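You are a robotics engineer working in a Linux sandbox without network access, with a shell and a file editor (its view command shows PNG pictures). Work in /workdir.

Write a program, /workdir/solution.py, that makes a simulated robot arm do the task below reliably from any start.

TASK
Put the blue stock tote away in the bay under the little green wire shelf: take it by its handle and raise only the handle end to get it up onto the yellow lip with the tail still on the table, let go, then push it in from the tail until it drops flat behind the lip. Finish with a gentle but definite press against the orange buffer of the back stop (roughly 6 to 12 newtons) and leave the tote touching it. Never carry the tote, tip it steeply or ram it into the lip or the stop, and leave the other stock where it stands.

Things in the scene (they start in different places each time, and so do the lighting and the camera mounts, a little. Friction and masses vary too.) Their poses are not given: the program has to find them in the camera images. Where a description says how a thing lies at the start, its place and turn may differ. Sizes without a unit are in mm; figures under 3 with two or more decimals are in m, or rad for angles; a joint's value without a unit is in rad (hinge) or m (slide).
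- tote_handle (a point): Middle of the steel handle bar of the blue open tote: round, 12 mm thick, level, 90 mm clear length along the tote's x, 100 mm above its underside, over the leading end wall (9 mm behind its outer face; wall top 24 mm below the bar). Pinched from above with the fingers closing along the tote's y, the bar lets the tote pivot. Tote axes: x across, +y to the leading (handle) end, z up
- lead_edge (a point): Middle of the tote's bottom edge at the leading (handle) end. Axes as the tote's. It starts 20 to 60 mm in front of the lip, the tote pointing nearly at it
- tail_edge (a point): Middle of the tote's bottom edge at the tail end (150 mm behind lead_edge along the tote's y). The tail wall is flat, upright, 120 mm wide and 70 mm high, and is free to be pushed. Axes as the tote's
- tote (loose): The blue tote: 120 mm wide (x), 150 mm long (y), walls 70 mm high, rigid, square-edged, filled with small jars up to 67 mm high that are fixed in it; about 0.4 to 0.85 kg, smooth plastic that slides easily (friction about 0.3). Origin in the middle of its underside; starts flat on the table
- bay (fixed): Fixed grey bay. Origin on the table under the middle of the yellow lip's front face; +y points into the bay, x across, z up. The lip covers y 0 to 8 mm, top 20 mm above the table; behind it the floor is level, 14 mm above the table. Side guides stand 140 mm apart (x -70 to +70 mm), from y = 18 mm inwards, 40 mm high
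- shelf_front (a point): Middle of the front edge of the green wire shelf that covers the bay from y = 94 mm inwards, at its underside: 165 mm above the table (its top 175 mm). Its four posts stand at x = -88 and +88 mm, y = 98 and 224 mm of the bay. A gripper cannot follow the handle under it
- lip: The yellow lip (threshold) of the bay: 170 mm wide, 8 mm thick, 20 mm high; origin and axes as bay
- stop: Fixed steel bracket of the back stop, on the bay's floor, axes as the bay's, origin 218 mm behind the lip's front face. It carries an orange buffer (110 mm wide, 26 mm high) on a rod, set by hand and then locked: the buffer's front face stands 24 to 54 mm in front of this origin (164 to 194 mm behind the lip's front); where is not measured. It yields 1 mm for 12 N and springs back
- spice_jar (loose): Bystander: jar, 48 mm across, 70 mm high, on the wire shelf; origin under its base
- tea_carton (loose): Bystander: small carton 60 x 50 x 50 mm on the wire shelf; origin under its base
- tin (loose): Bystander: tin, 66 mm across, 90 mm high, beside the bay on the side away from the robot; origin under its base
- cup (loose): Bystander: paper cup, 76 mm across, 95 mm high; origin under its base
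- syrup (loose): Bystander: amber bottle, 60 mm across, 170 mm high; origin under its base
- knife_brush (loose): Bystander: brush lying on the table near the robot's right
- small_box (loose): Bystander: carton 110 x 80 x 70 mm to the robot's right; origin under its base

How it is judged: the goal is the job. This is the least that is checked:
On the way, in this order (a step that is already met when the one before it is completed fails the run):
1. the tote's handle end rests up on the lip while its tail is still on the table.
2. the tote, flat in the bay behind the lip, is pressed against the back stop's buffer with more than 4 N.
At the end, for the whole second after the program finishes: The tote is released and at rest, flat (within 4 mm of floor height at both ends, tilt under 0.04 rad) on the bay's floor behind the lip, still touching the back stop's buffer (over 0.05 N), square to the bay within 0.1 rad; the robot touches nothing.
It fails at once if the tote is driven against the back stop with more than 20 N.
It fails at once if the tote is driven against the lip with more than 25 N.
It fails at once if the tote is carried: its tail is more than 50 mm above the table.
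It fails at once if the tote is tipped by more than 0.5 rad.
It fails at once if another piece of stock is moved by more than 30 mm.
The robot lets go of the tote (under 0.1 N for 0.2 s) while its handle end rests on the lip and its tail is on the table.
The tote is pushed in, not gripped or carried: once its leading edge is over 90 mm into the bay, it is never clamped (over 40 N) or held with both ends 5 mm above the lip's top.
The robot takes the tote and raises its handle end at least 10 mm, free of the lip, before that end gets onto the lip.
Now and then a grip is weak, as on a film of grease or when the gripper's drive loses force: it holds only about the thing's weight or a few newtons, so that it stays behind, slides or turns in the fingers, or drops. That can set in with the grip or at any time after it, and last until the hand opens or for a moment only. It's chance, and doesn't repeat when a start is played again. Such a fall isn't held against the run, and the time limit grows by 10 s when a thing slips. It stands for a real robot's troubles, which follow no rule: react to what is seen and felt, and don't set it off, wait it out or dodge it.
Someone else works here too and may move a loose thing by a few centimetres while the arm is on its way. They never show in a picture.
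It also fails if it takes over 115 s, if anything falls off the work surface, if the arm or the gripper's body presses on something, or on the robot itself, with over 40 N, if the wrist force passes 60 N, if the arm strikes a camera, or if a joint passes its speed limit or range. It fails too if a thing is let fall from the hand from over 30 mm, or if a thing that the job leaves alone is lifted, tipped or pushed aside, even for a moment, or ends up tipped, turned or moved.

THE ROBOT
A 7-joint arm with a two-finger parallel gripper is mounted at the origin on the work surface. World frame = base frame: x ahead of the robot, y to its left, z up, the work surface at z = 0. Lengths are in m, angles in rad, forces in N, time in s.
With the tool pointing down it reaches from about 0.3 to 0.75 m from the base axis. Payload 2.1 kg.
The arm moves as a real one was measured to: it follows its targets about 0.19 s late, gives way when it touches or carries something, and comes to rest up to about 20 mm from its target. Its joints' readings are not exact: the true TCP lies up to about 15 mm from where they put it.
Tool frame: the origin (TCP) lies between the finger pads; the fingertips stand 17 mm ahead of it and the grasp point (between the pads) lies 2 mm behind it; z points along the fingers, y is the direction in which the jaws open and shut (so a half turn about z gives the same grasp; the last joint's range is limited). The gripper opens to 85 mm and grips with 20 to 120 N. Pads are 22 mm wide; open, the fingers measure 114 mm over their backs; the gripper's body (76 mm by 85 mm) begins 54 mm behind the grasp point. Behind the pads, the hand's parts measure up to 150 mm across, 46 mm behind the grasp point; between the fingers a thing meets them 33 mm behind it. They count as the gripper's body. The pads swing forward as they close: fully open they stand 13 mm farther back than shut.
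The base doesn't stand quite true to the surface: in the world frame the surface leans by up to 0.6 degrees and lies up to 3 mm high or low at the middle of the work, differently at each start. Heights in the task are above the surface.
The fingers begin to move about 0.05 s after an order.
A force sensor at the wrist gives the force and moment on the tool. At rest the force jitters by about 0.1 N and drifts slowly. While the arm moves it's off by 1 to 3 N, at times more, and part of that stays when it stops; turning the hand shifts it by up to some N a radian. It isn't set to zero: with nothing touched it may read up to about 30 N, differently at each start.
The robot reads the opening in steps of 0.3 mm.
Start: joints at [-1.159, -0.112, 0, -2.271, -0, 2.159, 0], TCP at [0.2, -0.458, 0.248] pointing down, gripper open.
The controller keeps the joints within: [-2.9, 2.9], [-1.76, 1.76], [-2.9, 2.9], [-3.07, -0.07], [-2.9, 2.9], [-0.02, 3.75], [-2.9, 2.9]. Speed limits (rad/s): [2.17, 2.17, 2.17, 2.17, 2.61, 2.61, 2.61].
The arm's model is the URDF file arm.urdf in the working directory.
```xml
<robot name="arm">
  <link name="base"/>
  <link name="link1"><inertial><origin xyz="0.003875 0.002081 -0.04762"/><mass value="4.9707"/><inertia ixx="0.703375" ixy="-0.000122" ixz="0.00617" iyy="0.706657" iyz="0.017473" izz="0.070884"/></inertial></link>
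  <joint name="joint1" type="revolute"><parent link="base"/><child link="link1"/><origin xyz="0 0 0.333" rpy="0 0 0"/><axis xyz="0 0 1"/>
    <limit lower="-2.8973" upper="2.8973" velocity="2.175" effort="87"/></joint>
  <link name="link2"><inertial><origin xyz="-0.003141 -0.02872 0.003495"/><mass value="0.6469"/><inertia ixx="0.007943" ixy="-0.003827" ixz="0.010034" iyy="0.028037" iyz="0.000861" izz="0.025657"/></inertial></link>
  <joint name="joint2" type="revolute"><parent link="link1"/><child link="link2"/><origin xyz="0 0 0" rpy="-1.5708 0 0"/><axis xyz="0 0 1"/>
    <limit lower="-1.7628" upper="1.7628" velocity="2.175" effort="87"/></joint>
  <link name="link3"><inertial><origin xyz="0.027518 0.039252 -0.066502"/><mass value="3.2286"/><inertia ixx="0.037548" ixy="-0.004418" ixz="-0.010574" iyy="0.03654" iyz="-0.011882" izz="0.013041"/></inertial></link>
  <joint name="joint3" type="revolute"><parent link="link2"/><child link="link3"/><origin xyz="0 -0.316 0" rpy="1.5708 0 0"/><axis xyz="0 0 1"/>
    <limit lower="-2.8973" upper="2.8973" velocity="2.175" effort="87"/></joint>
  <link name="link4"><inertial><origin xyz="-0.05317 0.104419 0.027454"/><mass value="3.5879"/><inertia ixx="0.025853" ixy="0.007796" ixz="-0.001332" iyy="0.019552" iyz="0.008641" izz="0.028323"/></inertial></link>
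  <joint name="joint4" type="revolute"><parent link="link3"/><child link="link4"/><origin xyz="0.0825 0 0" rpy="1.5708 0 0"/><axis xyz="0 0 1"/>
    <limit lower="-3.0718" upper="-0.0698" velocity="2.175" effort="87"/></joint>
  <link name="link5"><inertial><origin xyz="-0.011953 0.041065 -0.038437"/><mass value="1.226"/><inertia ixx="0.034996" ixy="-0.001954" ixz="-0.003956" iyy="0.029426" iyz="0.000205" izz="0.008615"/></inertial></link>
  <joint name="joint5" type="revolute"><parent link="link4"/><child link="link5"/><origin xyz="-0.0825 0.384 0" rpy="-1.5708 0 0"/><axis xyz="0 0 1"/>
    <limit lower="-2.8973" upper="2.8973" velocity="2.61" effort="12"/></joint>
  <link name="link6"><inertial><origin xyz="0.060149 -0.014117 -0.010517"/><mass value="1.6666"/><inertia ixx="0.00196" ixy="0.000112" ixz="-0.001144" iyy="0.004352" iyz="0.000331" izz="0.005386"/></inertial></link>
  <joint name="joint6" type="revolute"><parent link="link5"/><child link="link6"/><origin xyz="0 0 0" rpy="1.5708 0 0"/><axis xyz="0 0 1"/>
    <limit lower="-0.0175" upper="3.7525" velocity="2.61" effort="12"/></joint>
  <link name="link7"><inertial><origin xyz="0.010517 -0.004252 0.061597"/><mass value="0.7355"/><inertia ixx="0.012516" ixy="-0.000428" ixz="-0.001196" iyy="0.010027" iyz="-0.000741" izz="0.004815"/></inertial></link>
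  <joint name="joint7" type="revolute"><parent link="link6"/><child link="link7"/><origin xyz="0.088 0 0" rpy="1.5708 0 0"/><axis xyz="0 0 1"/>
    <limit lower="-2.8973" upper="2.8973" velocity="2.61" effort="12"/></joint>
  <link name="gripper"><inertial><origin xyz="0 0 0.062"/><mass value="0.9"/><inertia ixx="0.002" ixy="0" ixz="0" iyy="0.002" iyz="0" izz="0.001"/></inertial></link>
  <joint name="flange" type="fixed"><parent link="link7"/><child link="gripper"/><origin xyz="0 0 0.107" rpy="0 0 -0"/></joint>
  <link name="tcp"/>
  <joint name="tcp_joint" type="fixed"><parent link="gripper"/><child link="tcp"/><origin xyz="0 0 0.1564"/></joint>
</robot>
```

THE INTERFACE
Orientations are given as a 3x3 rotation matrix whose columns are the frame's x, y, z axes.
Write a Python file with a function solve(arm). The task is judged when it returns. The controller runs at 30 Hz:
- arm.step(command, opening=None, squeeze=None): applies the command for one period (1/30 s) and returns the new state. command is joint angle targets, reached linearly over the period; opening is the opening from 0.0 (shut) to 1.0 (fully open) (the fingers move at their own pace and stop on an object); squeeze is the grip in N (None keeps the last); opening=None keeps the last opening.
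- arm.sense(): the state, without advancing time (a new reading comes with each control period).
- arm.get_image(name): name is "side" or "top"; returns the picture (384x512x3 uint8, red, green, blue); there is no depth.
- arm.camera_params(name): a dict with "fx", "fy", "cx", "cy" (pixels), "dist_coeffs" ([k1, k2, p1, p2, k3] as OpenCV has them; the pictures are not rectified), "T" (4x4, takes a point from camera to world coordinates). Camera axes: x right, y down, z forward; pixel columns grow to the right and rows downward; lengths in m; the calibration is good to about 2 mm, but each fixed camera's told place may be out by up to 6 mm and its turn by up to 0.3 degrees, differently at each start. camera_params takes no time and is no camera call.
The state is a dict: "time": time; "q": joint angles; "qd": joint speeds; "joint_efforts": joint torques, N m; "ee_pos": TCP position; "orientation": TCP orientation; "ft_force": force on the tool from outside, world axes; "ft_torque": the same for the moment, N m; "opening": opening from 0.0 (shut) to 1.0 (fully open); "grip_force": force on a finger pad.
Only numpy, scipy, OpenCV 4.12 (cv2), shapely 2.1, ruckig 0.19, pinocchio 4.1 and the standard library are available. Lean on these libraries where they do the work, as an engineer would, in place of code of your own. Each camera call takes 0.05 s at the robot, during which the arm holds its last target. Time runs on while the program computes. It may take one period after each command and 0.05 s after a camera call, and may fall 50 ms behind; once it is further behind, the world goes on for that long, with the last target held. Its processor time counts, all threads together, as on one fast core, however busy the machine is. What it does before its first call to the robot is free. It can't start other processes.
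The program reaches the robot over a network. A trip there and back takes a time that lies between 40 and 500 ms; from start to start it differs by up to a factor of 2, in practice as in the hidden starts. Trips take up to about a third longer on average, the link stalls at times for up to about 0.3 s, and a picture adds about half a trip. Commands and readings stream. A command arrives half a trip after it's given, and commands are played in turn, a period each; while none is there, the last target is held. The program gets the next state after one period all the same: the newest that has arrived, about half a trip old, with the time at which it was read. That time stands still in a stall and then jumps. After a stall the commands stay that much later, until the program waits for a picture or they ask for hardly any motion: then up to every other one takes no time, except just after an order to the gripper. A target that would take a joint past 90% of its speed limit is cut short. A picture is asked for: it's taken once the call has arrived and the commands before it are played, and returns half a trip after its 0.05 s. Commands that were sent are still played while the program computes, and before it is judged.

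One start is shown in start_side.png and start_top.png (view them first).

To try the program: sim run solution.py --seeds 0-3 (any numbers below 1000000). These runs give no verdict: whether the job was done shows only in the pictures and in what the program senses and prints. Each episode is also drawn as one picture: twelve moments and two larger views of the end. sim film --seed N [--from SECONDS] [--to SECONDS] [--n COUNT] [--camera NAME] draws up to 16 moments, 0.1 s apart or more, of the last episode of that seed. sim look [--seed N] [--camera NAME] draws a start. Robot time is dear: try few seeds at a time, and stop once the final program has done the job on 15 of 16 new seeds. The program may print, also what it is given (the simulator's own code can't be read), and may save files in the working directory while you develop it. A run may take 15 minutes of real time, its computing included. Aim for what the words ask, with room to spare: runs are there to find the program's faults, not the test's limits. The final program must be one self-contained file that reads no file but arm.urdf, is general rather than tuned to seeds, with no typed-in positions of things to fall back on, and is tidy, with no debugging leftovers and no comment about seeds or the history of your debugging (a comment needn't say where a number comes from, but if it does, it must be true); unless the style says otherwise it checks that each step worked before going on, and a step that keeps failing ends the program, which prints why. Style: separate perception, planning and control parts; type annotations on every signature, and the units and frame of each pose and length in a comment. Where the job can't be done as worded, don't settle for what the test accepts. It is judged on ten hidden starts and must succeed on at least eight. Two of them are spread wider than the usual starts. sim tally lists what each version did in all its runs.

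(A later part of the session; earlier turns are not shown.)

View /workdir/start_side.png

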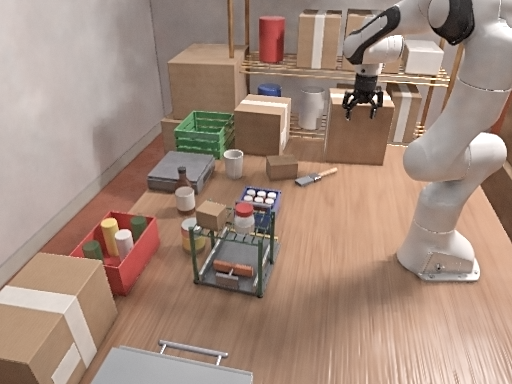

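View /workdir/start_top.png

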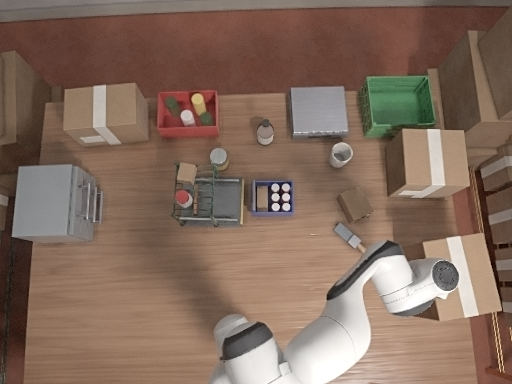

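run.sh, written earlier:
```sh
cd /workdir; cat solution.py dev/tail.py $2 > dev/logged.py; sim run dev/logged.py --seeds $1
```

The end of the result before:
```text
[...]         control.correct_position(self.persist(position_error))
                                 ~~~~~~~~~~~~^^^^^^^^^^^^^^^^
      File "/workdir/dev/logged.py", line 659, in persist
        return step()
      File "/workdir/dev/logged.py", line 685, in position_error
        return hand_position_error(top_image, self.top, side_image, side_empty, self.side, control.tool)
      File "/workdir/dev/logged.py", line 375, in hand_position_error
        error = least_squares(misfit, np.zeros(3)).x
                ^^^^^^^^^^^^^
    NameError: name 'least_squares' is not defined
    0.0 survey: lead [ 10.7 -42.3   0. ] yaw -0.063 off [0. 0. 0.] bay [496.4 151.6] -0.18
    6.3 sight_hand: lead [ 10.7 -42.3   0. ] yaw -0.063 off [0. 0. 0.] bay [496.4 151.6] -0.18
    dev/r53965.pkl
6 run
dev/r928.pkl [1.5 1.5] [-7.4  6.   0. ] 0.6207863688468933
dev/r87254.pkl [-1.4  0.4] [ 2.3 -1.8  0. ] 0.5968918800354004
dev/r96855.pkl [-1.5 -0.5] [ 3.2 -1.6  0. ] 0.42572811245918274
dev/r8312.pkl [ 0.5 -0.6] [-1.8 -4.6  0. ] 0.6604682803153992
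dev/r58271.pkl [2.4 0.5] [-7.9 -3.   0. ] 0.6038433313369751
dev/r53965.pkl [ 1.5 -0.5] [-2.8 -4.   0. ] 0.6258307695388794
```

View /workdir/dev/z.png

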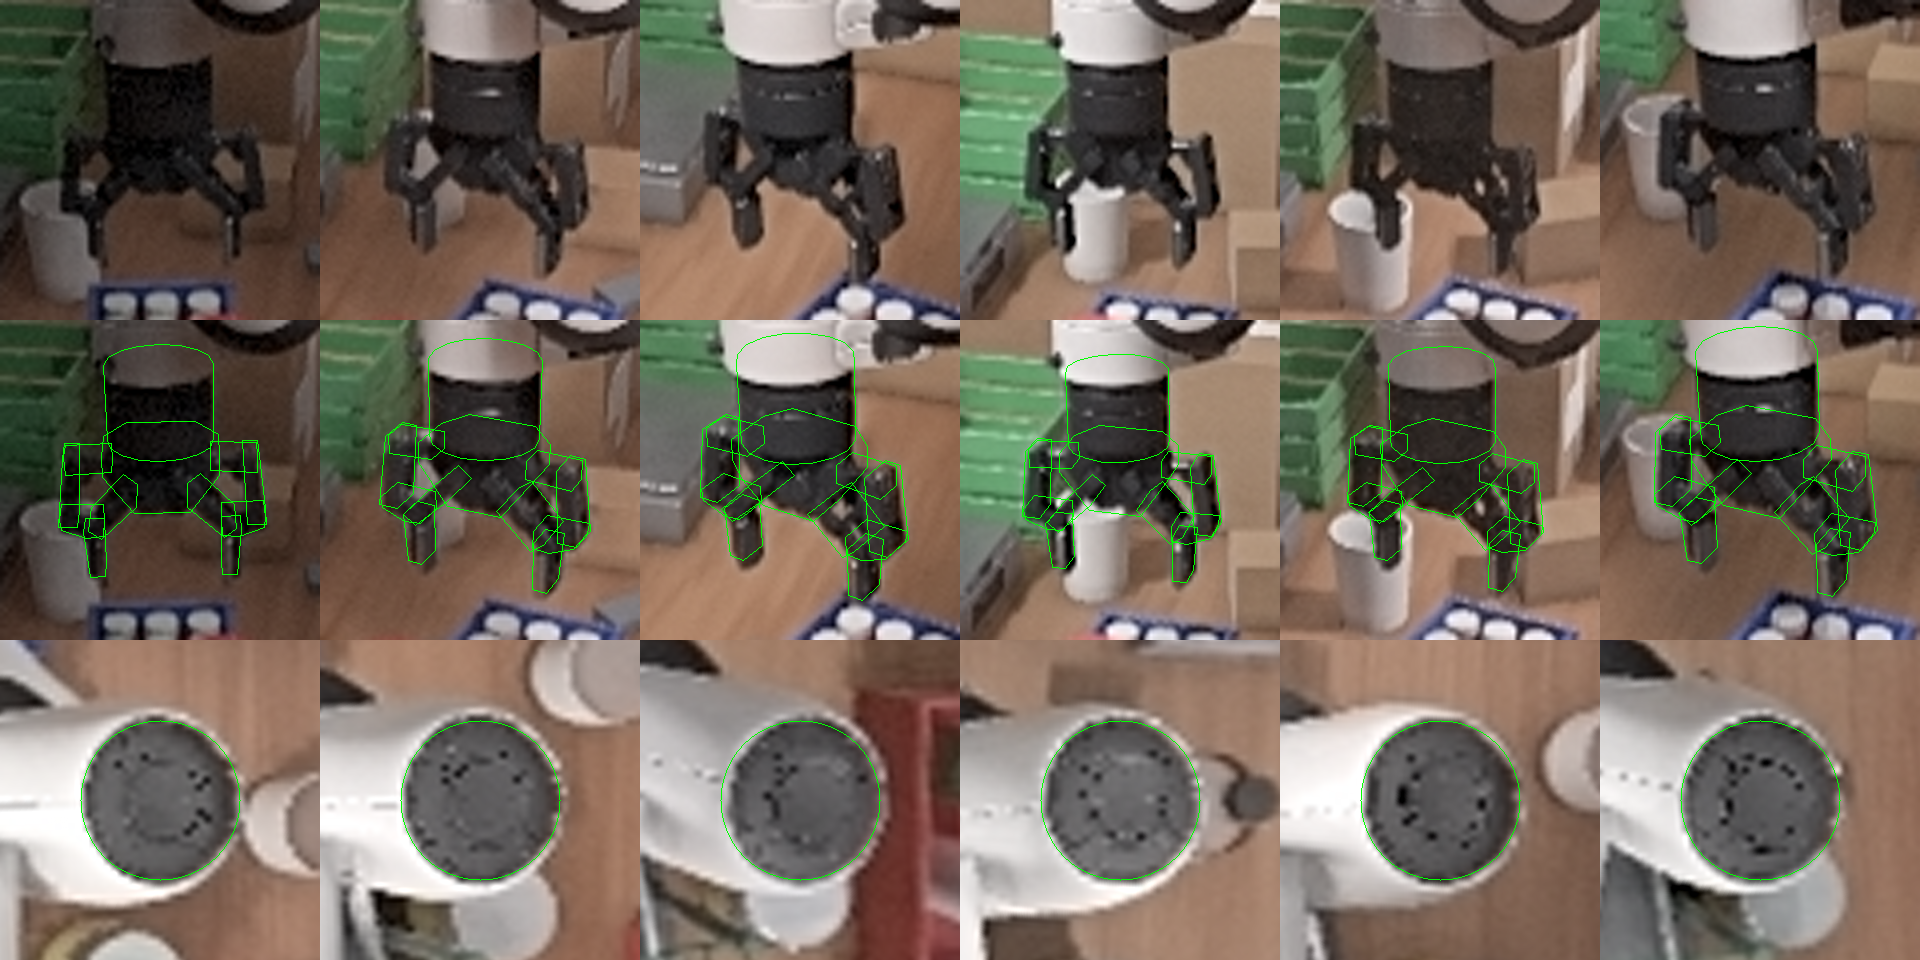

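```bash
cd /workdir; cat > dev/ed.py <<'E'
class Ed:
    def __init__(s,f='solution.py'): s.f=f; s.s=open(f).read()
    def cut(s,a,b,new=""):
        i=s.s.index(a); j=s.s.index(b,i); s.s=s.s[:i]+new+s.s[j:]
    def rep(s,a,b):
        assert a in s.s,a
        s.s=s.s.replace(a,b)
    def save(s): open(s.f,'w').write(s.s)
E
python3 - <<'E'
from dev.ed import Ed
e=Ed()
e.rep("import minimize","import least_squares, minimize")
e.cut("def cap_pattern","def sample(")
e.cut("    seen_cap, score =","    def misfit","    cap_pixel, tool_pixel = find_wrist_cap(top_image, top, cap), find_hand(side_image, side_empty, side, tool)\n\n")
e.rep("def whiteness(",'''def best_shift(score: Callable[[Array], float], reach: float, step: float) -> tuple[Array, float]:
    """The image shift within reach with the highest score, searched in steps (all px), and that score."""
    start = max(np.array(list(product(np.arange(-reach, reach + step / 2, step), repeat=2))), key=score)
    return polish(score, start, [step / 2] * 2)


def whiteness(''')
e.cut("def polish(","def best_shift",'''def polish(score: Callable[[Array], float], start: Array, steps: Sequence[float]) -> tuple[Array, float]:
    """Local maximum of score near start, and the score there."""

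    def cost(values: Array) -> float:
        return -score(values)

    simplex = start + np.vstack([np.zeros(len(steps)), np.diag(steps)])
    result = minimize(cost, start, method="Nelder-Mead",
                      options={"initial_simplex": simplex, "xatol": min(steps) / 20, "fatol": np.inf})
    return result.x, -float(result.fun)


''')
e.cut("    def cost(x_y_yaw","def find_lids",'''    def fit(x_y_yaw: Array) -> float:
        return likeness(channel, camera.project(transform(placed(x_y_yaw), pattern.points)), pattern)

    best, score = polish(fit, np.array(max(candidates)[1:]), [0.002, 0.002, 0.03])
    return placed(best), score


''')
e.cut("    def cost(shift: Array) -> float:\n        return -likeness","def pitch_on_lip",'''    def fit(shift: Array) -> float:
        return likeness(channel, pixels + shift, pattern)

    return best_shift(fit, 9.0, 1.0)


''')
e.cut("def find_hand(","def hand_position_error",'''def find_hand(image: Array, empty: Array, camera: Camera, tool: Pose) -> Array:
    """Pixel of the TCP of the open hand, which is near tool (scene frame). empty: the picture without it."""
    middle = camera.project(transform(tool, -0.04 * UP)).round().astype(int)
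    window = middle + np.dstack(np.meshgrid(np.arange(-44, 45), np.arange(-28, 33)))
    window = window.clip(0, np.array(image.shape[1::-1]) - 1)
    now, before = (np.sqrt(picture[window[..., 1], window[..., 0]]) for picture in (image, empty))
    hand_shade = np.percentile(now, 12)
    outline = silhouette(camera, tool, open_hand_parts(), image.shape)

    def fit(shift: Array) -> float:
        cover = sample(outline, window - shift)[..., None]
        return float(np.corrcoef((before + cover * (hand_shade - before)).ravel(), now.ravel())[0, 1])

    shift, score = best_shift(fit, 14.0, 2.0)
    if score < 0.6:
        raise StepFailed("the hand is not to be seen in the side picture")
    return camera.project(tool.translation) + shift


def find_wrist_cap(image: Array, camera: Camera, cap: Array) -> Array:
    """Pixel of the middle of the dark round cap on the white wrist, which is near cap (m, scene frame)."""
    angles = np.linspace(0, 2 * np.pi, 72, endpoint=False)
    ring = np.c_[np.cos(angles), np.sin(angles), np.zeros_like(angles)]
    inner, outer = (camera.project(cap + ring * (WRIST_CAP_RADIUS + side)) for side in (-0.002, 0.002))
    channel = whiteness(image)

    def fit(shift: Array) -> float:
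        return float(np.tanh((sample(channel, outer + shift) - sample(channel, inner + shift)) / 40).mean())

    shift, score = best_shift(fit, 14.0, 1.0)
    if score < 0.4:
        raise StepFailed("the wrist is not to be seen in the top picture")
    return camera.project(cap) + shift


''')
e.save()
e=Ed('dev/ov.py')
e.rep("p,sc=find_pattern(whiteness(ti),top,cap_pattern(),cap,.04,np.zeros(1))","p=make_pose(top.back_project(find_wrist_cap(ti,top,cap),cap[2])[0]); sc=hand_position_error(ti,top,im,empty,side,tool)*1e3")
e.rep("T=[]","T=[]\nimport solution\n_b=best_shift\ndef bs(*a):\n  r=_b(*a); print(round(r[1],2),end=' '); return r\nsolution.best_shift=bs")
e.save()
E
python3 dev/ov.py $(ls -tr dev/r*.pkl) && bash dev/run.sh 0 dev/cal.py | grep -v drawn
```

```text
0.86 0.95 0.95 0.86 dev/r928.pkl [1.5 1.7] [-8.4  5.9  0. ] [-5.9  6.  -1.9]
0.85 0.94 0.94 0.85 dev/r87254.pkl [-1.2  0.4] [ 1.7 -2.2  0. ] [ 3.9 -2.  -3. ]
0.87 0.72 0.72 0.87 dev/r96855.pkl [-1.3 -0.5] [ 3.3 -1.7  0. ] [ 4.1 -1.6  0.1]
0.87 0.92 0.92 0.87 dev/r8312.pkl [ 0.8 -0.6] [-1.9 -4.3  0. ] [-1.4 -4.3  0. ]
0.9 0.95 0.95 0.9 dev/r58271.pkl [2.4 0.4] [-8.7 -2.5  0. ] [-7.  -2.6 -2. ]
0.84 0.91 0.91 0.84 dev/r53965.pkl [ 2.4 -0.4] [-3.7 -4.5  0. ] [-5.3 -4.5 -1.1]
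seed 0: ran (27.51 s, 0.69 s of it while the program computed)
  peaks (forces smoothed over 0.04 s; joint_speed as a share of its limit): {'wrist_N': 3.93, 'joint_speed': 0.48}
  printed:
    0.0 survey: lead [  3.7 -24.1   0. ] yaw 0.057 off [0. 0. 0.] bay [518.6  22.3] -0.25
    5.2 sight_hand: lead [  3.7 -24.1   0. ] yaw 0.057 off [ 2.8 -2.1 -2.7] bay [518.6  22.3] -0.25
    z true - thought -4.624915223267436
    20.1 centre_on_bar: lead [  3.5 -20.4   0. ] yaw 0.057 off [ 3.9  4.  -2.7] bay [518.6  22.3] -0.25
    bar [  5.8 -31.1  98.2]
    25.2 look_again: lead [  4.2 -22.1   0. ] yaw 0.047 off [ 3.9  4.  -2.7] bay [518.6  22.3] -0.25
    dev/r87254.pkl
1 run
```

```bash
cd /workdir; bash dev/run.sh 1-4 dev/cal.py | grep -v drawn; cat > dev/fr.py <<'E'
import sys,pickle,glob; sys.path.insert(0,'.')
from solution import *
np.set_printoptions(precision=2,suppress=True,linewidth=200)
M=pin.buildModelFromUrdf("arm.urdf"); D=M.createData()
for fn in glob.glob('dev/r*.pkl'):
    L=pickle.load(open(fn,'rb'))['log']; C=[];Ks=[]
    for s in L:
        J=pin.computeFrameJacobian(M,D,s['qr'],M.getFrameId('gripper'),pin.LOCAL_WORLD_ALIGNED); K=JOINT_STIFFNESS+J.T@FLANGE_STIFFNESS@J; Ks.append(K)
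        C.append(s['qr']+np.linalg.solve(K,TORQUE_BIAS+FRICTION*s['dir'])+np.linalg.pinv(pin.computeFrameJacobian(M,D,s['qr'],M.getFrameId('tcp'),pin.LOCAL_WORLD_ALIGNED))@s['trim'])
    Q=np.array([s['q'] for s in L]); best=None
    for lag in range(9,18):
        I=np.arange(25,len(L)-5); v=(Q[I+3]-Q[I-3])*5; tau=np.array([Ks[i]@(C[i-lag]-Q[i]) for i in I]); ok=abs(v).max(1)<.15
        R=[[tau[ok&(sg*v[:,j]>.002),j] for j in range(7)] for sg in(1,-1)]
        m=np.array([[np.median(x) if len(x)>5 else np.nan for x in r] for r in R]); e=sum(abs(x-np.median(x)).sum() for r in R for x in r if len(x))
        if best is None or e<best[0]: best=(e,lag,m)
    m=best[2]; print(best[1],'fric',(m[0]-m[1])/2,'bias',m.mean(0))
E
python3 dev/fr.py
```

```text
seed 1: ran (27.82 s, 0.67 s of it while the program computed)
  peaks (forces smoothed over 0.04 s; joint_speed as a share of its limit): {'wrist_N': 2.91, 'joint_speed': 0.48}
  printed:
    0.0 survey: lead [ -5.8 -42.    0. ] yaw -0.017 off [0. 0. 0.] bay [527.1  20.8] 0.22
    5.3 sight_hand: lead [ -5.8 -42.    0. ] yaw -0.017 off [-5.9  6.  -1.8] bay [527.1  20.8] 0.22
    z true - thought -1.976995335897513
    20.6 centre_on_bar: lead [ -5.7 -38.2   0. ] yaw -0.017 off [-7.9 15.8 -1.8] bay [527.1  20.8] 0.22
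    bar [ -6.4 -48.8  97.7]
    25.6 look_again: lead [ -5.2 -40.1   0. ] yaw -0.025 off [-7.9 15.8 -1.8] bay [527.1  20.8] 0.22
    dev/r928.pkl
seed 2: ran (28.93 s, 0.67 s of it while the program computed)
  peaks (forces smoothed over 0.04 s; joint_speed as a share of its limit): {'wrist_N': 4.88, 'joint_speed': 0.49}
  printed:
    0.0 survey: lead [  9.2 -32.3   0. ] yaw -0.108 off [0. 0. 0.] bay [553.3 138.4] -0.21
    6.2 sight_hand: lead [  9.2 -32.3   0. ] yaw -0.108 off [ 4.1 -1.6 -0. ] bay [553.3 138.4] -0.21
    z true - thought -5.039435417962835
    21.0 centre_on_bar: lead [  9.2 -32.3   0. ] yaw -0.108 off [ 4.1 -1.6 -0. ] bay [553.3 138.4] -0.21
    bar [  8.3 -40.9  97. ]
    26.4 look_again: lead [ 10.3 -29.5  -0. ] yaw -0.121 off [ 4.1 -1.6 -0. ] bay [553.3 138.4] -0.21
    dev/r96855.pkl
seed 3: ran (27.75 s, 0.68 s of it while the program computed)
  peaks (forces smoothed over 0.04 s; joint_speed as a share of its limit): {'wrist_N': 3.26, 'joint_speed': 0.49}
  printed:
    0.0 survey: lead [ -8.4 -41.   -0. ] yaw -0.077 off [0. 0. 0.] bay [562.4 -29.6] 0.04
    5.2 sight_hand: lead [ -8.4 -41.   -0. ] yaw -0.077 off [-1.4 -4.3  0. ] bay [562.4 -29.6] 0.04
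    z true - thought -3.204452270825854
    20.6 centre_on_bar: lead [ -8.2 -37.8  -0. ] yaw -0.077 off [-1.3  0.2  0. ] bay [562.4 -29.6] 0.04
    bar [ -8.8 -48.9  97.4]
    25.6 look_again: lead [ -7.9 -39.8  -0. ] yaw -0.083 off [-1.3  0.2  0. ] bay [562.4 -29.6] 0.04
    dev/r8312.pkl
seed 4: ran (28.27 s, 0.68 s of it while the program computed)
  peaks (forces smoothed over 0.04 s; joint_speed as a share of its limit): {'wrist_N': 3.03, 'joint_speed': 0.48}
  printed:
    0.0 survey: lead [  9.1 -43.    0. ] yaw -0.081 off [0. 0. 0.] bay [537.  -10.9] -0.21
    5.8 sight_hand: lead [  9.1 -43.    0. ] yaw -0.081 off [-7.  -2.8 -2.3] bay [537.  -10.9] -0.21
    z true - thought -5.580106948770151
    20.8 centre_on_bar: lead [  9.4 -38.8   0. ] yaw -0.081 off [-5.8  1.1 -2.3] bay [537.  -10.9] -0.21
    bar [  9.  -46.3  97. ]
    25.8 look_again: lead [  9.6 -40.9   0. ] yaw -0.091 off [-5.8  1.1 -2.3] bay [537.  -10.9] -0.21
    dev/r58271.pkl
4 run
12 fric [0.81 1.08 0.74 0.88 0.74 0.73 0.53] bias [-0.09 -1.47  0.35  0.78 -0.04  0.07 -0.02]
15 fric [0.57 0.94 0.72 0.71 0.77 0.68 0.54] bias [ 0.13 -1.37  0.3   0.89 -0.    0.05 -0.03]
14 fric [0.85 0.97 0.82 0.85 0.81 0.69 0.54] bias [-0.14 -1.32  0.52  0.9   0.03  0.1  -0.03]
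9 fric [nan nan nan nan nan nan nan] bias [nan nan nan nan nan nan nan]
12 fric [0.85 1.17 0.98 0.85 0.81 0.7  0.53] bias [-0.15 -1.56  0.48  0.96  0.04  0.05 -0.02]
12 fric [0.91 1.02 0.77 0.91 0.77 0.73 0.54] bias [-0.18 -1.3   0.32  0.77 -0.03  0.03 -0.02]
```

```bash
cd /workdir; python3 - <<'E'
from dev.ed import Ed
e=Ed()
e.rep("WRIST_CAP, WRIST_CAP_RADIUS = np.array([0.0, 0.0, -0.340]), 0.032","WRIST_CAP = np.array([0.005, 0.0, -0.340])  # the round cap on top of the wrist, as seen in the showing pose\nWRIST_CAP_RADIUS = 0.032")
e.rep("[0.95, 0.95, 0.8, 1.0, 0.88, 0.7, 0.54]","[0.75, 0.9, 0.72, 0.78, 0.76, 0.68, 0.53]")
e.rep("[-0.3, -1.4, 0.15, 0.65, 0.0, -0.15, 0.0]","[-0.12, -1.4, 0.38, 0.85, 0.0, 0.06, -0.02]")
e.rep("        self.tote = shifted(self.tote, -towards_bar * (touch_gap - gap) / 2)\n","")
e.rep("        towards_bar, touch_gap = np.sign(load) * forward, control.jaw_gap\n","")
e.rep("towards_bar * (touch_gap - BAR_THICKNESS)","np.sign(load) * forward * (control.jaw_gap - BAR_THICKNESS)")
e.rep("if gap < BAR_THICKNESS:","if gap < BAR_THICKNESS / 2:")
e.save()
E
bash dev/run.sh 0; python3 dev/show.py $(ls -t dev/r*.pkl|head -1) 10 6 200
```

```text
seed 0: ran (62.62 s, 0.74 s of it while the program computed)
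  peaks (forces smoothed over 0.04 s; joint_speed as a share of its limit): {'wrist_N': 12.02, 'joint_speed': 0.48}
  printed:
    0.0 survey: lead [  3.7 -24.1   0. ] yaw 0.057 off [0. 0. 0.] bay [518.6  22.3] -0.25
    5.2 sight_hand: lead [  3.7 -24.1   0. ] yaw 0.057 off [ 2.9  2.7 -0.2] bay [518.6  22.3] -0.25
    14.5 centre_on_bar: lead [  3.7 -24.1   0. ] yaw 0.057 off [ 3.1  4.1 -0.2] bay [518.6  22.3] -0.25
    33.1 look_again: lead [ 3.1 26.6 24.4] yaw -0.029 off [ 3.1  4.1 -0.2] bay [518.6  22.3] -0.25
    Tote stowed, its tail 37 mm into the bay; pressed with about 9.2 N.
    dev/r87254.pkl
seed 0 drawn, picture: /workdir/pics/film_26_0.png
1 run
6.3 [  6.1 -33.0 189.6] e [ 0.8 -1.8 -0.4] [  -1    0 -468] F [-0.2 -1.1  0.1] tr [ 1 -1  0] 67.9 0
6.6 [  6.1 -33.1 189.4] e [ 1.3 -1.0 -0.6] [   0    1 -532] F [-0.4 -0.5 -0.3] tr [ 1 -1  0] 67.9 0
7.0 [  5.9 -32.6 189.2] e [ 1.6  0.3 -0.8] [   1    2 -450] F [-0.4 -0.1  0.3] tr [0 0 0] 67.9 0
7.3 [  5.8 -32.7 189.1] e [ 1.6  0.4 -0.9] [   2    2 -132] F [-0.7 -0.0  0.1] tr [0 0 0] 67.9 0
8.0 [  5.2 -32.0 189.1] e [ 1.1  1.1 -0.9] [2 2 0] F [-0.8 -0.4 -0.0] tr [0 0 0] 67.9 0
8.4 [  5.4 -32.0 189.0] e [1.2 1.1 5.3] [2 1 0] F [-0.8 -0.5  0.1] tr [0 0 0] 67.9 0
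8.7 [  4.6 -32.6 185.7] e [ 0.4  0.4 16.7] [ 1 -1  0] F [-0.8 -0.9  0.8] tr [-1 -1  0] 67.9 0
9.0 [  3.6 -33.2 172.5] e [-0.6 -0.1 18.5] [ 0 -2  0] F [-1.0 -0.7  0.7] tr [-1 -1  0] 67.9 0
9.4 [  3.6 -33.4 157.1] e [-0.6 -0.3 18.1] [ 0 -1  0] F [-0.8 -0.1  0.2] tr [ 0 -1  0] 67.9 0
9.7 [  3.8 -33.3 143.1] e [-0.4 -0.2 19.1] [0 0 0] F [-0.4 -0.8  0.7] tr [ 0 -1  0] 67.9 0
10.0 [  4.0 -33.3 127.5] e [-0.1 -0.2 18.5] [0 0 0] F [-1.1  0.1 -0.1] tr [ 0 -1  0] 67.9 0
10.3 [  4.1 -33.2 113.6] e [-0.0 -0.2 15.0] [0 0 0] F [-0.8 -1.0 -0.1] tr [ 0 -1  0] 67.9 0
10.7 [  4.2 -33.1 100.3] e [ 0.0 -0.0  2.3] [0 1 0] F [-0.3 -0.6  0.5] tr [0 0 0] 67.9 0
-- centre_on_bar
11.4 [  4.3 -32.8  97.9] e [ 0.1  0.3 -0.1] [1 1 0] F [-1.0 -0.5  0.2] tr [ 0 -1  0] 67.9 0
11.7 [  4.3 -32.8  98.0] e [ 0.2  0.3 -0.0] [0 0 0] F [-1.0 -0.4  0.2] tr [ 0 -1  0] 66.5 0
12.0 [  4.4 -32.9  98.0] e [ 0.2  0.2 -0.0] [0 0 0] F [-0.9 -0.4 -0.0] tr [ 0 -1  0] 58.9 0
12.4 [  4.5 -32.9  98.0] e [ 0.3  0.2 -0.0] [0 0 0] F [-1.0 -0.3 -0.0] tr [ 0 -1  0] 49.7 0
12.7 [  4.5 -32.9  98.0] e [ 0.3  0.1 -0.0] [0 0 0] F [-0.9 -0.4  0.0] tr [ 0 -1  0] 42.1 0
13.0 [  4.5 -32.9  98.0] e [0.3 0.1 0.0] [0 0 0] F [-0.9 -0.3  0.2] tr [-1 -1  0] 33.1 0
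13.3 [  4.5 -32.9  98.0] e [0.4 0.1 0.0] [0 0 0] F [-0.9 -0.4  0.1] tr [-1 -1  0] 25.5 0
13.7 [  4.5 -33.0  98.0] e [0.4 0.1 0.0] [0 0 0] F [-0.9 -0.4  0.1] tr [-1 -1  0] 16.6 0
14.0 [  5.0 -33.0  98.0] e [ 0.8 -0.6 -0.0] [-1 -1  0] F [-0.7 -0.8 -0.2] tr [-1 -1  0] 10.9 29
14.4 [  5.0 -33.0  98.0] e [ 0.8  0.1 -0.0] [-1 -1  1] F [-0.6 -0.7 -0.1] tr [-1  0  0] 10.9 29
14.7 [  5.0 -33.0  98.0] e [ 0.8  0.1 -0.0] [-1 -1  3] F [-0.6 -0.6 -0.0] tr [-1  0  0] 10.9 29
15.0 [  5.0 -33.0  98.0] e [ 0.8  0.1 -0.0] [-1 -1  3] F [-0.7 -0.7  0.1] tr [-2  0  0] 10.9 29
-- swing_onto_lip
15.4 [  5.0 -33.0  97.9] e [ 0.8  0.1 -0.1] [-1 -1  3] F [-0.6 -0.6  0.2] tr [-2  0  0] 10.9 29
15.7 [  5.0 -32.9  97.9] e [ 0.7  2.1 -2.3] [-22  -2   2] F [-0.1 -1.5  0.3] tr [-2  0  1] 10.9 29
16.0 [  4.9 -32.9  98.0] e [ 0.3  6.7 -7.5] [-47  -1   0] F [ 0.5  0.2 -1.6] tr [-2 -1  1] 10.9 29
16.4 [  4.8 -35.7 101.7] e [ 0.0  8.7 -9.0] [-50   0   1] F [-0.6  0.1 -1.2] tr [-3 -1  1] 10.9 29
16.7 [  5.0 -40.7 107.9] e [-0.1  8.3 -8.1] [-60  -3   0] F [-0.6  1.0 -1.3] tr [-3 -1  1] 10.9 29
17.0 [  5.1 -44.8 112.8] e [-0.3  8.9 -8.5] [-71  -4   0] F [-0.5  0.9 -0.4] tr [-3 -2  1] 10.9 29
17.4 [  5.1 -49.9 118.3] e [-0.5  8.4 -8.3] [-76  -5   0] F [-0.2  0.8 -1.2] tr [-3 -2  1] 10.9 29
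17.7 [  5.1 -55.7 123.9] e [-0.7  4.6 -4.8] [-49  -6   0] F [-0.6  0.7 -0.6] tr [-3 -2  1] 10.9 29
18.3 [  5.0 -59.7 127.4] e [-0.7  0.6 -1.3] [-20  -3   0] F [ 0.2  0.5 -0.9] tr [-2 -2  1] 10.9 29
18.7 [  5.0 -59.7 127.4] e [ 0.4 -2.6 -1.3] [-20  -3  11] F [ 0.1  0.5 -1.0] tr [-2 -2  1] 10.9 29
19.0 [  5.0 -59.4 127.2] e [  3.6 -11.2  -1.5] [-18  -2  36] F [ 0.6 -0.8 -2.1] tr [-2 -2  1] 10.9 29
19.4 [  2.7 -53.2 125.0] e [ 2.6 -8.9 -3.8] [-14   0  20] F [-0.1 -1.8 -2.5] tr [-2 -2  2] 10.9 29
19.7 [ -0.2 -48.2 125.7] e [-0.2 -4.0 -3.0] [-10   2   4] F [-0.2 -1.4 -1.9] tr [-2 -2  3] 10.9 29
20.0 [ -0.3 -47.9 126.2] e [-0.3 -3.7 -2.5] [-8  2  1] F [-0.4 -1.5 -2.2] tr [-1 -1  4] 10.9 29
20.4 [ -0.1 -47.7 126.5] e [-0.1 -3.5 -2.2] [-6  2 -1] F [-0.3 -1.6 -2.4] tr [-1  0  5] 10.9 29
20.7 [  0.1 -47.4 126.9] e [ 0.1 -3.2 -1.8] [-5  1 -3] F [-0.2 -1.5 -2.6] tr [-1  1  5] 10.9 29
21.0 [  0.1 -46.6 127.3] e [ 0.1 -2.3 -1.4] [-3  1 -4] F [-0.7 -1.5 -2.6] tr [-1  2  6] 10.9 29
21.6 [ -0.1 -45.2 127.8] e [-0.1 -1.0 -0.9] [-1  0 -4] F [-0.7 -1.3 -2.7] tr [-1  2  6] 10.9 29
22.0 [ -0.1 -45.2 127.8] e [-0.1 -4.0 -0.9] [-1  0 -4] F [-0.7 -1.4 -2.7] tr [-1  2  6] 10.9 29
22.1 [ -0.2 -44.9 127.8] e [-0.2 -9.0 -0.9] [-1  0 -3] F [-0.8 -1.5 -2.8] tr [-1  3  7] 10.9 29
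22.7 [ -1.2 -39.1 128.0] e [-1.2 -8.6 -0.7] [0 1 4] F [-0.8 -1.8 -2.5] tr [-1  3  7] 10.9 29
23.0 [ -2.0 -34.0 128.3] e [-2.0 -9.5 -0.4] [1 1 9] F [-1.3 -1.5 -2.6] tr [-1  3  7] 10.9 29
23.3 [ -2.4 -27.7 129.1] e [-2.4 -9.3  0.3] [2 3 8] F [-0.8 -1.3 -2.8] tr [0 3 7] 10.9 29
23.7 [ -2.4 -21.6 129.7] e [-2.4 -9.0  0.9] [1 2 6] F [-1.6 -1.7 -3.0] tr [1 3 7] 10.9 29
24.0 [ -2.3 -15.8 129.9] e [-2.3 -5.4  1.2] [1 2 3] F [-1.1 -1.6 -3.0] tr [2 3 7] 10.9 29
24.3 [ -1.8 -11.1 129.7] e [-1.8 -0.7  1.0] [1 1 0] F [-0.9 -1.6 -2.6] tr [2 3 6] 10.9 29
-- set_down
25.0 [ -1.2 -10.5 129.6] e [-1.2 -0.4  0.9] [ 4  1 -1] F [-1.3 -1.2 -2.6] tr [2 3 6] 10.9 29
25.4 [ -1.2 -10.4 129.4] e [-1.2 -3.3  2.2] [26  2 -1] F [-1.6 -1.2 -2.6] tr [3 3 6] 10.9 29
25.7 [ -1.1  -8.4 127.7] e [-1.1 -5.5  2.4] [38  2  0] F [-1.6 -1.8 -2.8] tr [3 3 6] 10.9 29
26.0 [ -0.8  -4.1 125.1] e [-0.8 -3.4  0.8] [25  2  0] F [-1.2 -1.4 -3.2] tr [3 3 6] 10.9 29
26.4 [ -0.6  -1.5 124.1] e [-0.6 -1.1 -0.1] [11  2  0] F [-0.9 -1.8 -3.6] tr [3 3 6] 10.9 29
26.7 [ -0.4   0.1 123.2] e [-0.4  0.6  0.7] [2 2 0] F [-1.2 -1.2 -3.6] tr [4 3 6] 10.9 29
26.9 [ -0.3   0.2 123.2] e [-0.3  0.6  3.6] [2 2 0] F [-1.3 -1.1 -3.4] tr [4 2 6] 10.9 29
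27.4 [ -0.1   1.4 121.9] e [-0.1  1.9  4.7] [2 0 2] F [-1.7 -0.3 -2.3] tr [4 2 6] 10.9 29
27.7 [  0.1   2.4 121.0] e [0.1 2.8 7.1] [2 0 3] F [-2.1  0.5 -1.3] tr [4 1 6] 10.9 29
28.0 [  0.4   3.5 119.9] e [0.4 3.9 9.4] [ 2 -2  4] F [-2.6  0.6  0.8] tr [4 0 6] 10.9 29
28.4 [  1.1   3.2 119.7] e [ 1.0  3.2 10.3] [ 2 -4  3] F [-2.9  0.8  2.6] tr [ 4 -1  6] 10.9 29
28.7 [  1.7   2.7 119.6] e [ 0.9 -0.6 -0.2] [ 2 -7  1] F [-2.6  1.1  3.9] tr [ 3 -1  5] 10.9 30
29.1 [  1.6   2.5 119.8] e [ 0.7 -0.7  0.0] [ 0 -3 -2] F [-1.6 -0.5 -0.9] tr [ 3 -1  5] 10.9 29
29.4 [  4.4   3.3 123.0] e [3.6 0.0 3.2] [ 0 -6 -3] F [-1.0 -0.4  0.4] tr [ 3 -1  5] 23.3 0
29.7 [  4.5   3.5 123.5] e [3.7 0.2 3.8] [ 1 -5 -4] F [-0.9 -0.3  0.0] tr [ 1 -1  5] 41.3 0
30.0 [  4.0   3.5 123.4] e [3.1 0.3 3.6] [ 1 -3 -3] F [-0.9 -0.4  0.2] tr [ 0 -1  5] 46.9 0
-- look_again
30.4 [  3.4   3.6 123.3] e [2.5 0.3 1.1] [ 1 -1 -3] F [-0.8 -0.3  0.1] tr [ 0 -1  4] 46.9 0
30.7 [  2.9   3.6 123.5] e [  2.0   0.4 -28.3] [ 0  0 -2] F [-0.8 -0.4  0.2] tr [-1 -1  4] 46.9 0
31.0 [  1.7   3.0 133.4] e [  0.8  -0.2 -51.9] [0 4 0] F [-1.3  0.0 -0.6] tr [-1 -1  3] 46.9 0
31.4 [  1.9   3.2 177.2] e [  1.0   0.1 -12.8] [0 0 2] F [-1.0 -0.4  0.1] tr [-1 -1  2] 46.9 0
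31.7 [  0.7   3.4 193.6] e [-0.1 23.4  3.6] [-21 -60 164] F [-0.9 -0.1 -0.0] tr [0 0 1] 46.9 0
32.0 [ -0.1  -4.2 192.8] e [-0.7 70.8  2.8] [ -62 -168  484] F [-0.8  1.8  0.4] tr [0 0 0] 46.9 0
32.4 [ -0.9 -43.0 190.9] e [-1.2 87.8  0.9] [ -79 -213  618] F [-0.4  0.3  0.5] tr [0 0 0] 46.9 0
32.7 [  -0.1 -100.7  189.7] e [-0.2 85.0 -0.3] [ -81 -216  621] F [ 0.9 -0.1  1.3] tr [0 0 0] 46.9 0
33.0 [  -0.5 -156.3  189.7] e [-0.5 52.8 -0.3] [ -54 -140  394] F [ 0.6  0.4 -0.1] tr [0 0 0] 46.9 0
-- push_over_lip
34.2 [  -0.5 -211.6  189.1] e [-0.5 -2.4 -0.7] [-4 -2  0] F [ 0.7 -0.1  0.6] tr [0 0 0] 46.9 0
34.4 [  -0.4 -211.6  189.1] e [-0.2 -8.0 14.8] [-4 -2  0] F [ 0.7 -0.0  0.6] tr [0 0 0] 59.5 0
34.9 [   0.8 -207.9  184.1] e [  1.6 -16.3  43.0] [-3 -3  0] F [0.5 0.5 1.3] tr [0 1 0] 59.5 0
35.2 [   0.8 -196.7  157.9] e [  2.0 -17.5  51.1] [-1 -4  0] F [ 0.9 -0.4  1.4] tr [0 1 0] 59.5 0
35.5 [  -0.5 -182.1  118.2] e [ 0.9 -5.7 19.2] [ 0 -2  0] F [ 0.9 -0.5  1.0] tr [0 0 0] 59.5 0
35.9 [  -1.0 -176.0   97.2] e [ 0.3 -0.5  1.5] [-2  1  2] F [0.5 0.2 0.3] tr [0 0 0] 59.5 0
36.2 [  -0.1 -175.9   96.2] e [ 1.2 -4.1 12.5] [-2 -2  0] F [ 0.6 -0.4  0.9] tr [0 0 0] 59.5 0
36.5 [  -0.6 -172.5   86.1] e [ 0.7 -4.5 15.2] [-1 -3  0] F [ 1.6 -0.3  0.6] tr [-1  0  0] 59.5 0
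36.9 [  -0.9 -168.8   73.8] e [ 0.4 -4.6 15.6] [ 0 -2  0] F [ 0.3 -0.5  0.8] tr [-1  0  0] 59.5 0
37.2 [  -1.2 -164.9   60.7] e [ 0.1 -3.3 11.2] [ 0 -1  0] F [ 1.0 -0.8  0.7] tr [-1  0  0] 59.5 0
37.5 [  -2.1 -161.8   50.2] e [-0.7 -0.4  1.2] [0 0 0] F [ 0.6 -0.5  0.1] tr [-1  0  0] 59.5 0
37.8 [  -1.4 -161.6   48.7] e [-0.1 -1.0 -0.3] [0 0 0] F [ 0.6 -0.1  0.8] tr [-1  0  0] 59.5 0
38.2 [  -1.0 -161.2   48.9] e [ 0.3 -5.7 -0.1] [0 0 0] F [ 0.7 -0.3  1.0] tr [-1  0  0] 59.5 0
38.5 [  -0.2 -157.2   49.0] e [ 1.0 -7.8 -0.0] [0 0 0] F [ 0.6 -0.3  0.7] tr [-1  0  0] 59.5 0
38.8 [  -0.0 -151.6   48.4] e [ 1.2 -8.1 -0.6] [0 0 0] F [ 0.8 -0.1  0.5] tr [-1  0  1] 59.5 0
39.2 [  -0.0 -145.0   47.5] e [ 1.1 -7.6 -1.5] [0 1 0] F [ 0.2 -0.0  0.3] tr [-2  0  1] 59.5 0
39.5 [   0.1 -143.5   47.4] e [  1.2 -12.1  -1.6] [-3 -1  0] F [ 0.4 -2.5  0.9] tr [-2  0  1] 59.5 1
39.9 [   0.0 -140.0   47.5] e [  1.1 -14.5  -1.5] [-6 -3 -2] F [ 0.8 -2.8  0.5] tr [-2  0  2] 59.5 1
40.2 [  -0.1 -133.8   47.6] e [  1.0 -14.4  -1.4] [-5 -2 -3] F [ 0.9 -2.6  0.3] tr [-3  0  2] 59.5 1
40.5 [  -0.4 -127.9   47.6] e [  0.6 -14.4  -2.1] [-4 -1 -3] F [ 1.1 -2.8  0.3] tr [-3  0  3] 59.5 1
40.9 [  -0.8 -122.4   47.6] e [  0.2 -14.4  -4.3] [-3  0 -2] F [ 0.6 -2.9 -0.4] tr [-3  0  3] 59.5 1
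41.2 [  -1.3 -116.7   48.4] e [ -0.4 -14.3  -5.8] [-3  1 -1] F [ 0.7 -2.9 -1.0] tr [-3  0  4] 59.5 1
41.5 [  -1.1 -111.3   51.6] e [ -0.3 -14.5  -4.8] [-2  0  0] F [ 0.7 -3.1 -0.5] tr [-3  0  3] 59.5 1
41.9 [  -0.9 -105.9   54.7] e [ -0.2 -14.6  -4.0] [0 0 0] F [-0.0 -3.2 -0.3] tr [-3  0  3] 59.5 1
42.2 [  -0.7 -100.3   57.5] e [  0.0 -14.5  -3.4] [ 0 -1  0] F [ 1.0 -3.1  0.3] tr [-3  0  3] 59.5 1
42.5 [ -0.4 -94.5  60.3] e [  0.3 -14.3  -2.8] [ 2 -1  0] F [ 0.5 -3.2  0.9] tr [-3  0  2] 59.5 1
42.9 [ -0.1 -88.2  63.2] e [  0.5 -13.6  -2.2] [ 3 -2  0] F [ 0.7 -2.6  1.4] tr [-3  0  1] 59.5 1
43.2 [ -0.1 -81.6  65.2] e [  0.4 -12.9  -0.8] [ 4 -1  0] F [ 0.9 -1.4  1.1] tr [-4  0  0] 59.5 1
43.5 [ -0.4 -74.4  65.8] e [  0.1 -11.7  -0.2] [4 0 0] F [ 1.2 -1.3  0.3] tr [-4  0  0] 59.5 1
43.9 [ -1.2 -67.7  65.1] e [ -0.8 -10.9  -0.2] [2 0 0] F [ 0.8 -2.0  0.7] tr [-4  0  0] 59.5 1
44.2 [ -1.7 -62.1  64.6] e [ -1.4 -11.1   0.6] [1 1 1] F [ 1.3 -1.2  0.2] tr [-3  0  0] 59.5 1
44.5 [ -1.8 -56.4  64.1] e [ -1.4 -11.3   1.4] [0 0 1] F [ 0.8 -1.2  0.5] tr [-3  0  1] 59.5 1
44.9 [ -1.5 -50.3  63.6] e [ -1.3 -11.0   2.2] [0 0 1] F [ 0.5 -1.9  0.6] tr [-3  0  1] 59.5 1
45.2 [ -1.3 -44.8  63.2] e [ -1.1 -11.4   3.1] [0 0 0] F [ 0.7 -2.2  1.3] tr [-2  0  1] 59.5 1
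45.5 [ -1.0 -39.1  62.7] e [ -0.9 -11.7   2.7] [ 0 -1  0] F [ 0.6 -2.2  1.5] tr [-2  0  1] 59.5 1
45.9 [ -0.6 -33.1  62.1] e [ -0.6 -11.1   2.0] [ 0 -1  0] F [ 0.6 -2.1  1.5] tr [-2  0  0] 59.5 1
46.2 [ -0.3 -27.3  61.8] e [-0.3 -9.7  1.7] [0 0 0] F [ 0.8 -2.3  1.5] tr [-2  0  0] 59.5 1
-- press_home
46.5 [ -0.1 -22.1  61.2] e [-0.0 -5.7  1.2] [0 0 0] F [ 0.6 -1.6  1.4] tr [-2  0 -1] 59.5 1
46.9 [ -0.0 -20.7  60.5] e [ 0.0 -6.6  0.4] [0 0 0] F [ 0.7 -1.9  1.8] tr [-2  0 -1] 59.5 1
47.2 [  0.1 -18.9  60.3] e [ 0.1 -7.1  0.3] [0 0 0] F [ 0.6 -2.0  1.8] tr [-2  0 -1] 59.5 1
47.5 [  0.1 -16.2  60.2] e [ 0.2 -6.7  0.2] [0 0 0] F [ 0.7 -2.2  1.5] tr [-2  0 -1] 59.5 1
47.9 [  0.2 -14.0  60.1] e [ 0.2 -6.9  0.1] [0 0 0] F [ 0.9 -1.8  1.6] tr [-2  0 -1] 59.5 1
48.2 [  0.2 -11.6  60.1] e [ 0.2 -6.8  0.0] [0 0 0] F [ 0.8 -2.1  1.6] tr [-2  0 -1] 59.5 1
48.5 [ 0.2 -9.5 60.0] e [ 0.2 -7.0 -0.0] [0 0 0] F [ 0.7 -2.1  1.8] tr [-2  0 -1] 59.5 1
48.9 [ 0.1 -7.0 59.9] e [ 0.1 -6.9 -0.1] [0 0 0] F [ 0.7 -2.1  1.6] tr [-2  0 -1] 59.5 1
49.2 [ 0.1 -4.8 59.8] e [ 0.1 -7.1 -0.2] [0 0 0] F [ 0.5 -1.8  1.4] tr [-2  0 -1] 59.5 1
49.5 [-0.2 -3.1 59.0] e [-0.2 -7.7 -1.0] [-1  0  0] F [ 0.5 -2.6  1.5] tr [-2  0 -1] 59.5 1
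49.9 [-0.2 -1.4 59.1] e [-0.2 -8.3 -1.0] [-1  0  0] F [ 0.7 -2.3  0.9] tr [-2  0 -1] 59.5 1
50.2 [-0.3  1.3 59.1] e [-0.3 -8.0 -0.9] [-1  0  0] F [ 0.6 -2.3  0.7] tr [-2  0  0] 59.5 1
50.5 [-0.3  3.5 59.1] e [-0.3 -8.1 -0.9] [-1  0  0] F [ 0.5 -2.3  0.4] tr [-2  0  0] 59.5 1
50.7 [-0.3  5.0 59.1] e [-0.3 -8.9 -0.9] [0 0 0] F [ 0.7 -2.1  0.8] tr [-2  0  0] 59.5 1
51.2 [-0.3  7.8 59.2] e [-0.3 -8.2 -0.8] [0 0 0] F [ 0.7 -2.4  0.4] tr [-2  0  0] 59.5 1
51.5 [-0.4 10.1 59.2] e [-0.4 -8.2 -0.8] [0 0 0] F [ 0.7 -2.2  0.3] tr [-1  0  1] 59.5 1
51.9 [-0.4 12.5 59.2] e [-0.4 -8.2 -0.8] [0 0 0] F [ 0.7 -2.5  0.2] tr [-1  0  1] 59.5 1
52.2 [-0.4 14.9 59.3] e [-0.4 -8.1 -0.7] [0 0 0] F [ 0.6 -2.1 -0.2] tr [-1  0  1] 59.5 1
52.5 [-0.4 17.2 59.3] e [-0.4 -8.2 -0.7] [0 0 0] F [ 0.7 -2.3 -0.0] tr [-1  0  1] 59.5 1
52.8 [-0.4 19.4 59.3] e [-0.4 -8.3 -0.7] [0 1 0] F [ 0.9 -2.2 -0.2] tr [-1  0  1] 59.5 1
53.2 [-0.2 19.9 59.4] e [ -0.2 -10.1  -0.7] [-1  0  0] F [ 0.4 -3.5  0.3] tr [-1  0  2] 59.5 2
53.5 [ 0.1 20.2 59.4] e [  0.1 -12.1  -0.5] [-2 -1  0] F [ 0.2 -4.6  0.7] tr [-1  0  2] 59.5 2
53.9 [ 0.4 20.5 59.5] e [  0.4 -14.1  -0.1] [-3 -3  0] F [ 0.0 -5.6  1.2] tr [-1  0  2] 59.5 3
54.2 [ 0.6 20.8 59.5] e [  0.7 -15.8   0.3] [-4 -4  0] F [-0.0 -6.6  1.8] tr [-1  0  2] 59.5 3
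54.5 [ 0.9 21.0 59.6] e [  0.9 -17.3   0.6] [-5 -5  0] F [ 0.0 -7.0  1.9] tr [-1  0  2] 59.5 4
54.9 [ 1.1 21.2 59.6] e [  1.1 -18.7   0.8] [-5 -6  0] F [ 0.2 -7.9  1.8] tr [-2  0  2] 59.5 4
55.2 [ 1.2 21.3 59.6] e [  1.2 -19.9   1.1] [-5 -6  0] F [ 0.3 -8.4  1.8] tr [-2  0  2] 59.5 4
55.5 [ 1.3 21.5 59.6] e [  1.3 -20.9   1.2] [-5 -6 -1] F [ 0.2 -8.8  2.1] tr [-2  0  2] 59.5 4
55.9 [ 1.3 21.6 59.6] e [  1.4 -21.8   1.3] [-5 -6 -1] F [ 0.2 -9.4  2.5] tr [-3  0  2] 59.5 5
56.2 [ 1.4 21.6 59.6] e [  1.4 -22.5   1.4] [-5 -6  0] F [ 0.3 -9.8  2.7] tr [-3  0  1] 59.5 5
56.5 [ 1.4 21.7 59.6] e [  1.4 -23.2   1.5] [-5 -6  0] F [  0.3 -10.2   3.1] tr [-4  0  1] 59.5 5
56.8 [ 1.4 21.8 59.5] e [  1.5 -23.4   1.5] [-5 -6 -1] F [  0.3 -10.6   3.6] tr [-4  0  1] 59.5 5
57.2 [ 1.4 21.8 59.5] e [  1.5 -23.4   1.5] [-4 -5 -2] F [  0.3 -10.9   3.8] tr [-4  0  0] 59.5 5
-- back_off
57.9 [ 1.4 21.8 59.5] e [  1.5 -23.2   1.5] [-4 -5 -3] F [  0.3 -11.4   4.4] tr [-5  0  0] 59.5 6
58.2 [ 1.4 21.8 59.5] e [  1.5 -20.3   1.5] [-4 -5 -3] F [  0.3 -11.5   4.4] tr [-5  0 -1] 59.5 6
58.5 [ 0.9 21.6 59.4] e [  1.0 -15.5   1.4] [-1 -4 -1] F [ 3.1 -7.9  2.2] tr [-6  0 -1] 59.5 4
58.9 [-0.4 21.1 59.2] e [ -0.4 -11.1   1.2] [2 1 0] F [ 3.3 -5.4  1.0] tr [-6  0 -1] 59.5 3
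59.2 [-1.7 20.6 59.0] e [-1.7 -6.5  1.0] [5 7 1] F [ 2.8 -4.1  0.5] tr [-6  0 -2] 59.5 2
59.5 [-3.2 20.2 58.8] e [-3.2 -2.5  0.8] [10 12  4] F [ 1.8 -2.5  0.9] tr [-5  0 -2] 59.5 1
59.9 [-4.3 19.8 58.6] e [-4.2 -2.0  0.6] [12 16  7] F [ 1.2 -0.6  0.5] tr [-4  0 -2] 59.5 0
60.2 [-4.3 19.8 58.6] e [-4.3  2.4  0.6] [12 15  8] F [ 1.2 -0.6  0.5] tr [-2  0 -2] 59.5 0
60.5 [-3.9 18.5 58.5] e [-3.9 14.1  0.5] [12 14  8] F [0.7 0.3 0.5] tr [-1  0 -3] 59.5 0
60.8 [-1.3  7.0 57.6] e [-1.2 13.7 -0.4] [9 7 3] F [1.0 0.2 0.6] tr [ 0  0 -3] 59.5 0
```

View /workdir/pics/film_26_0.png

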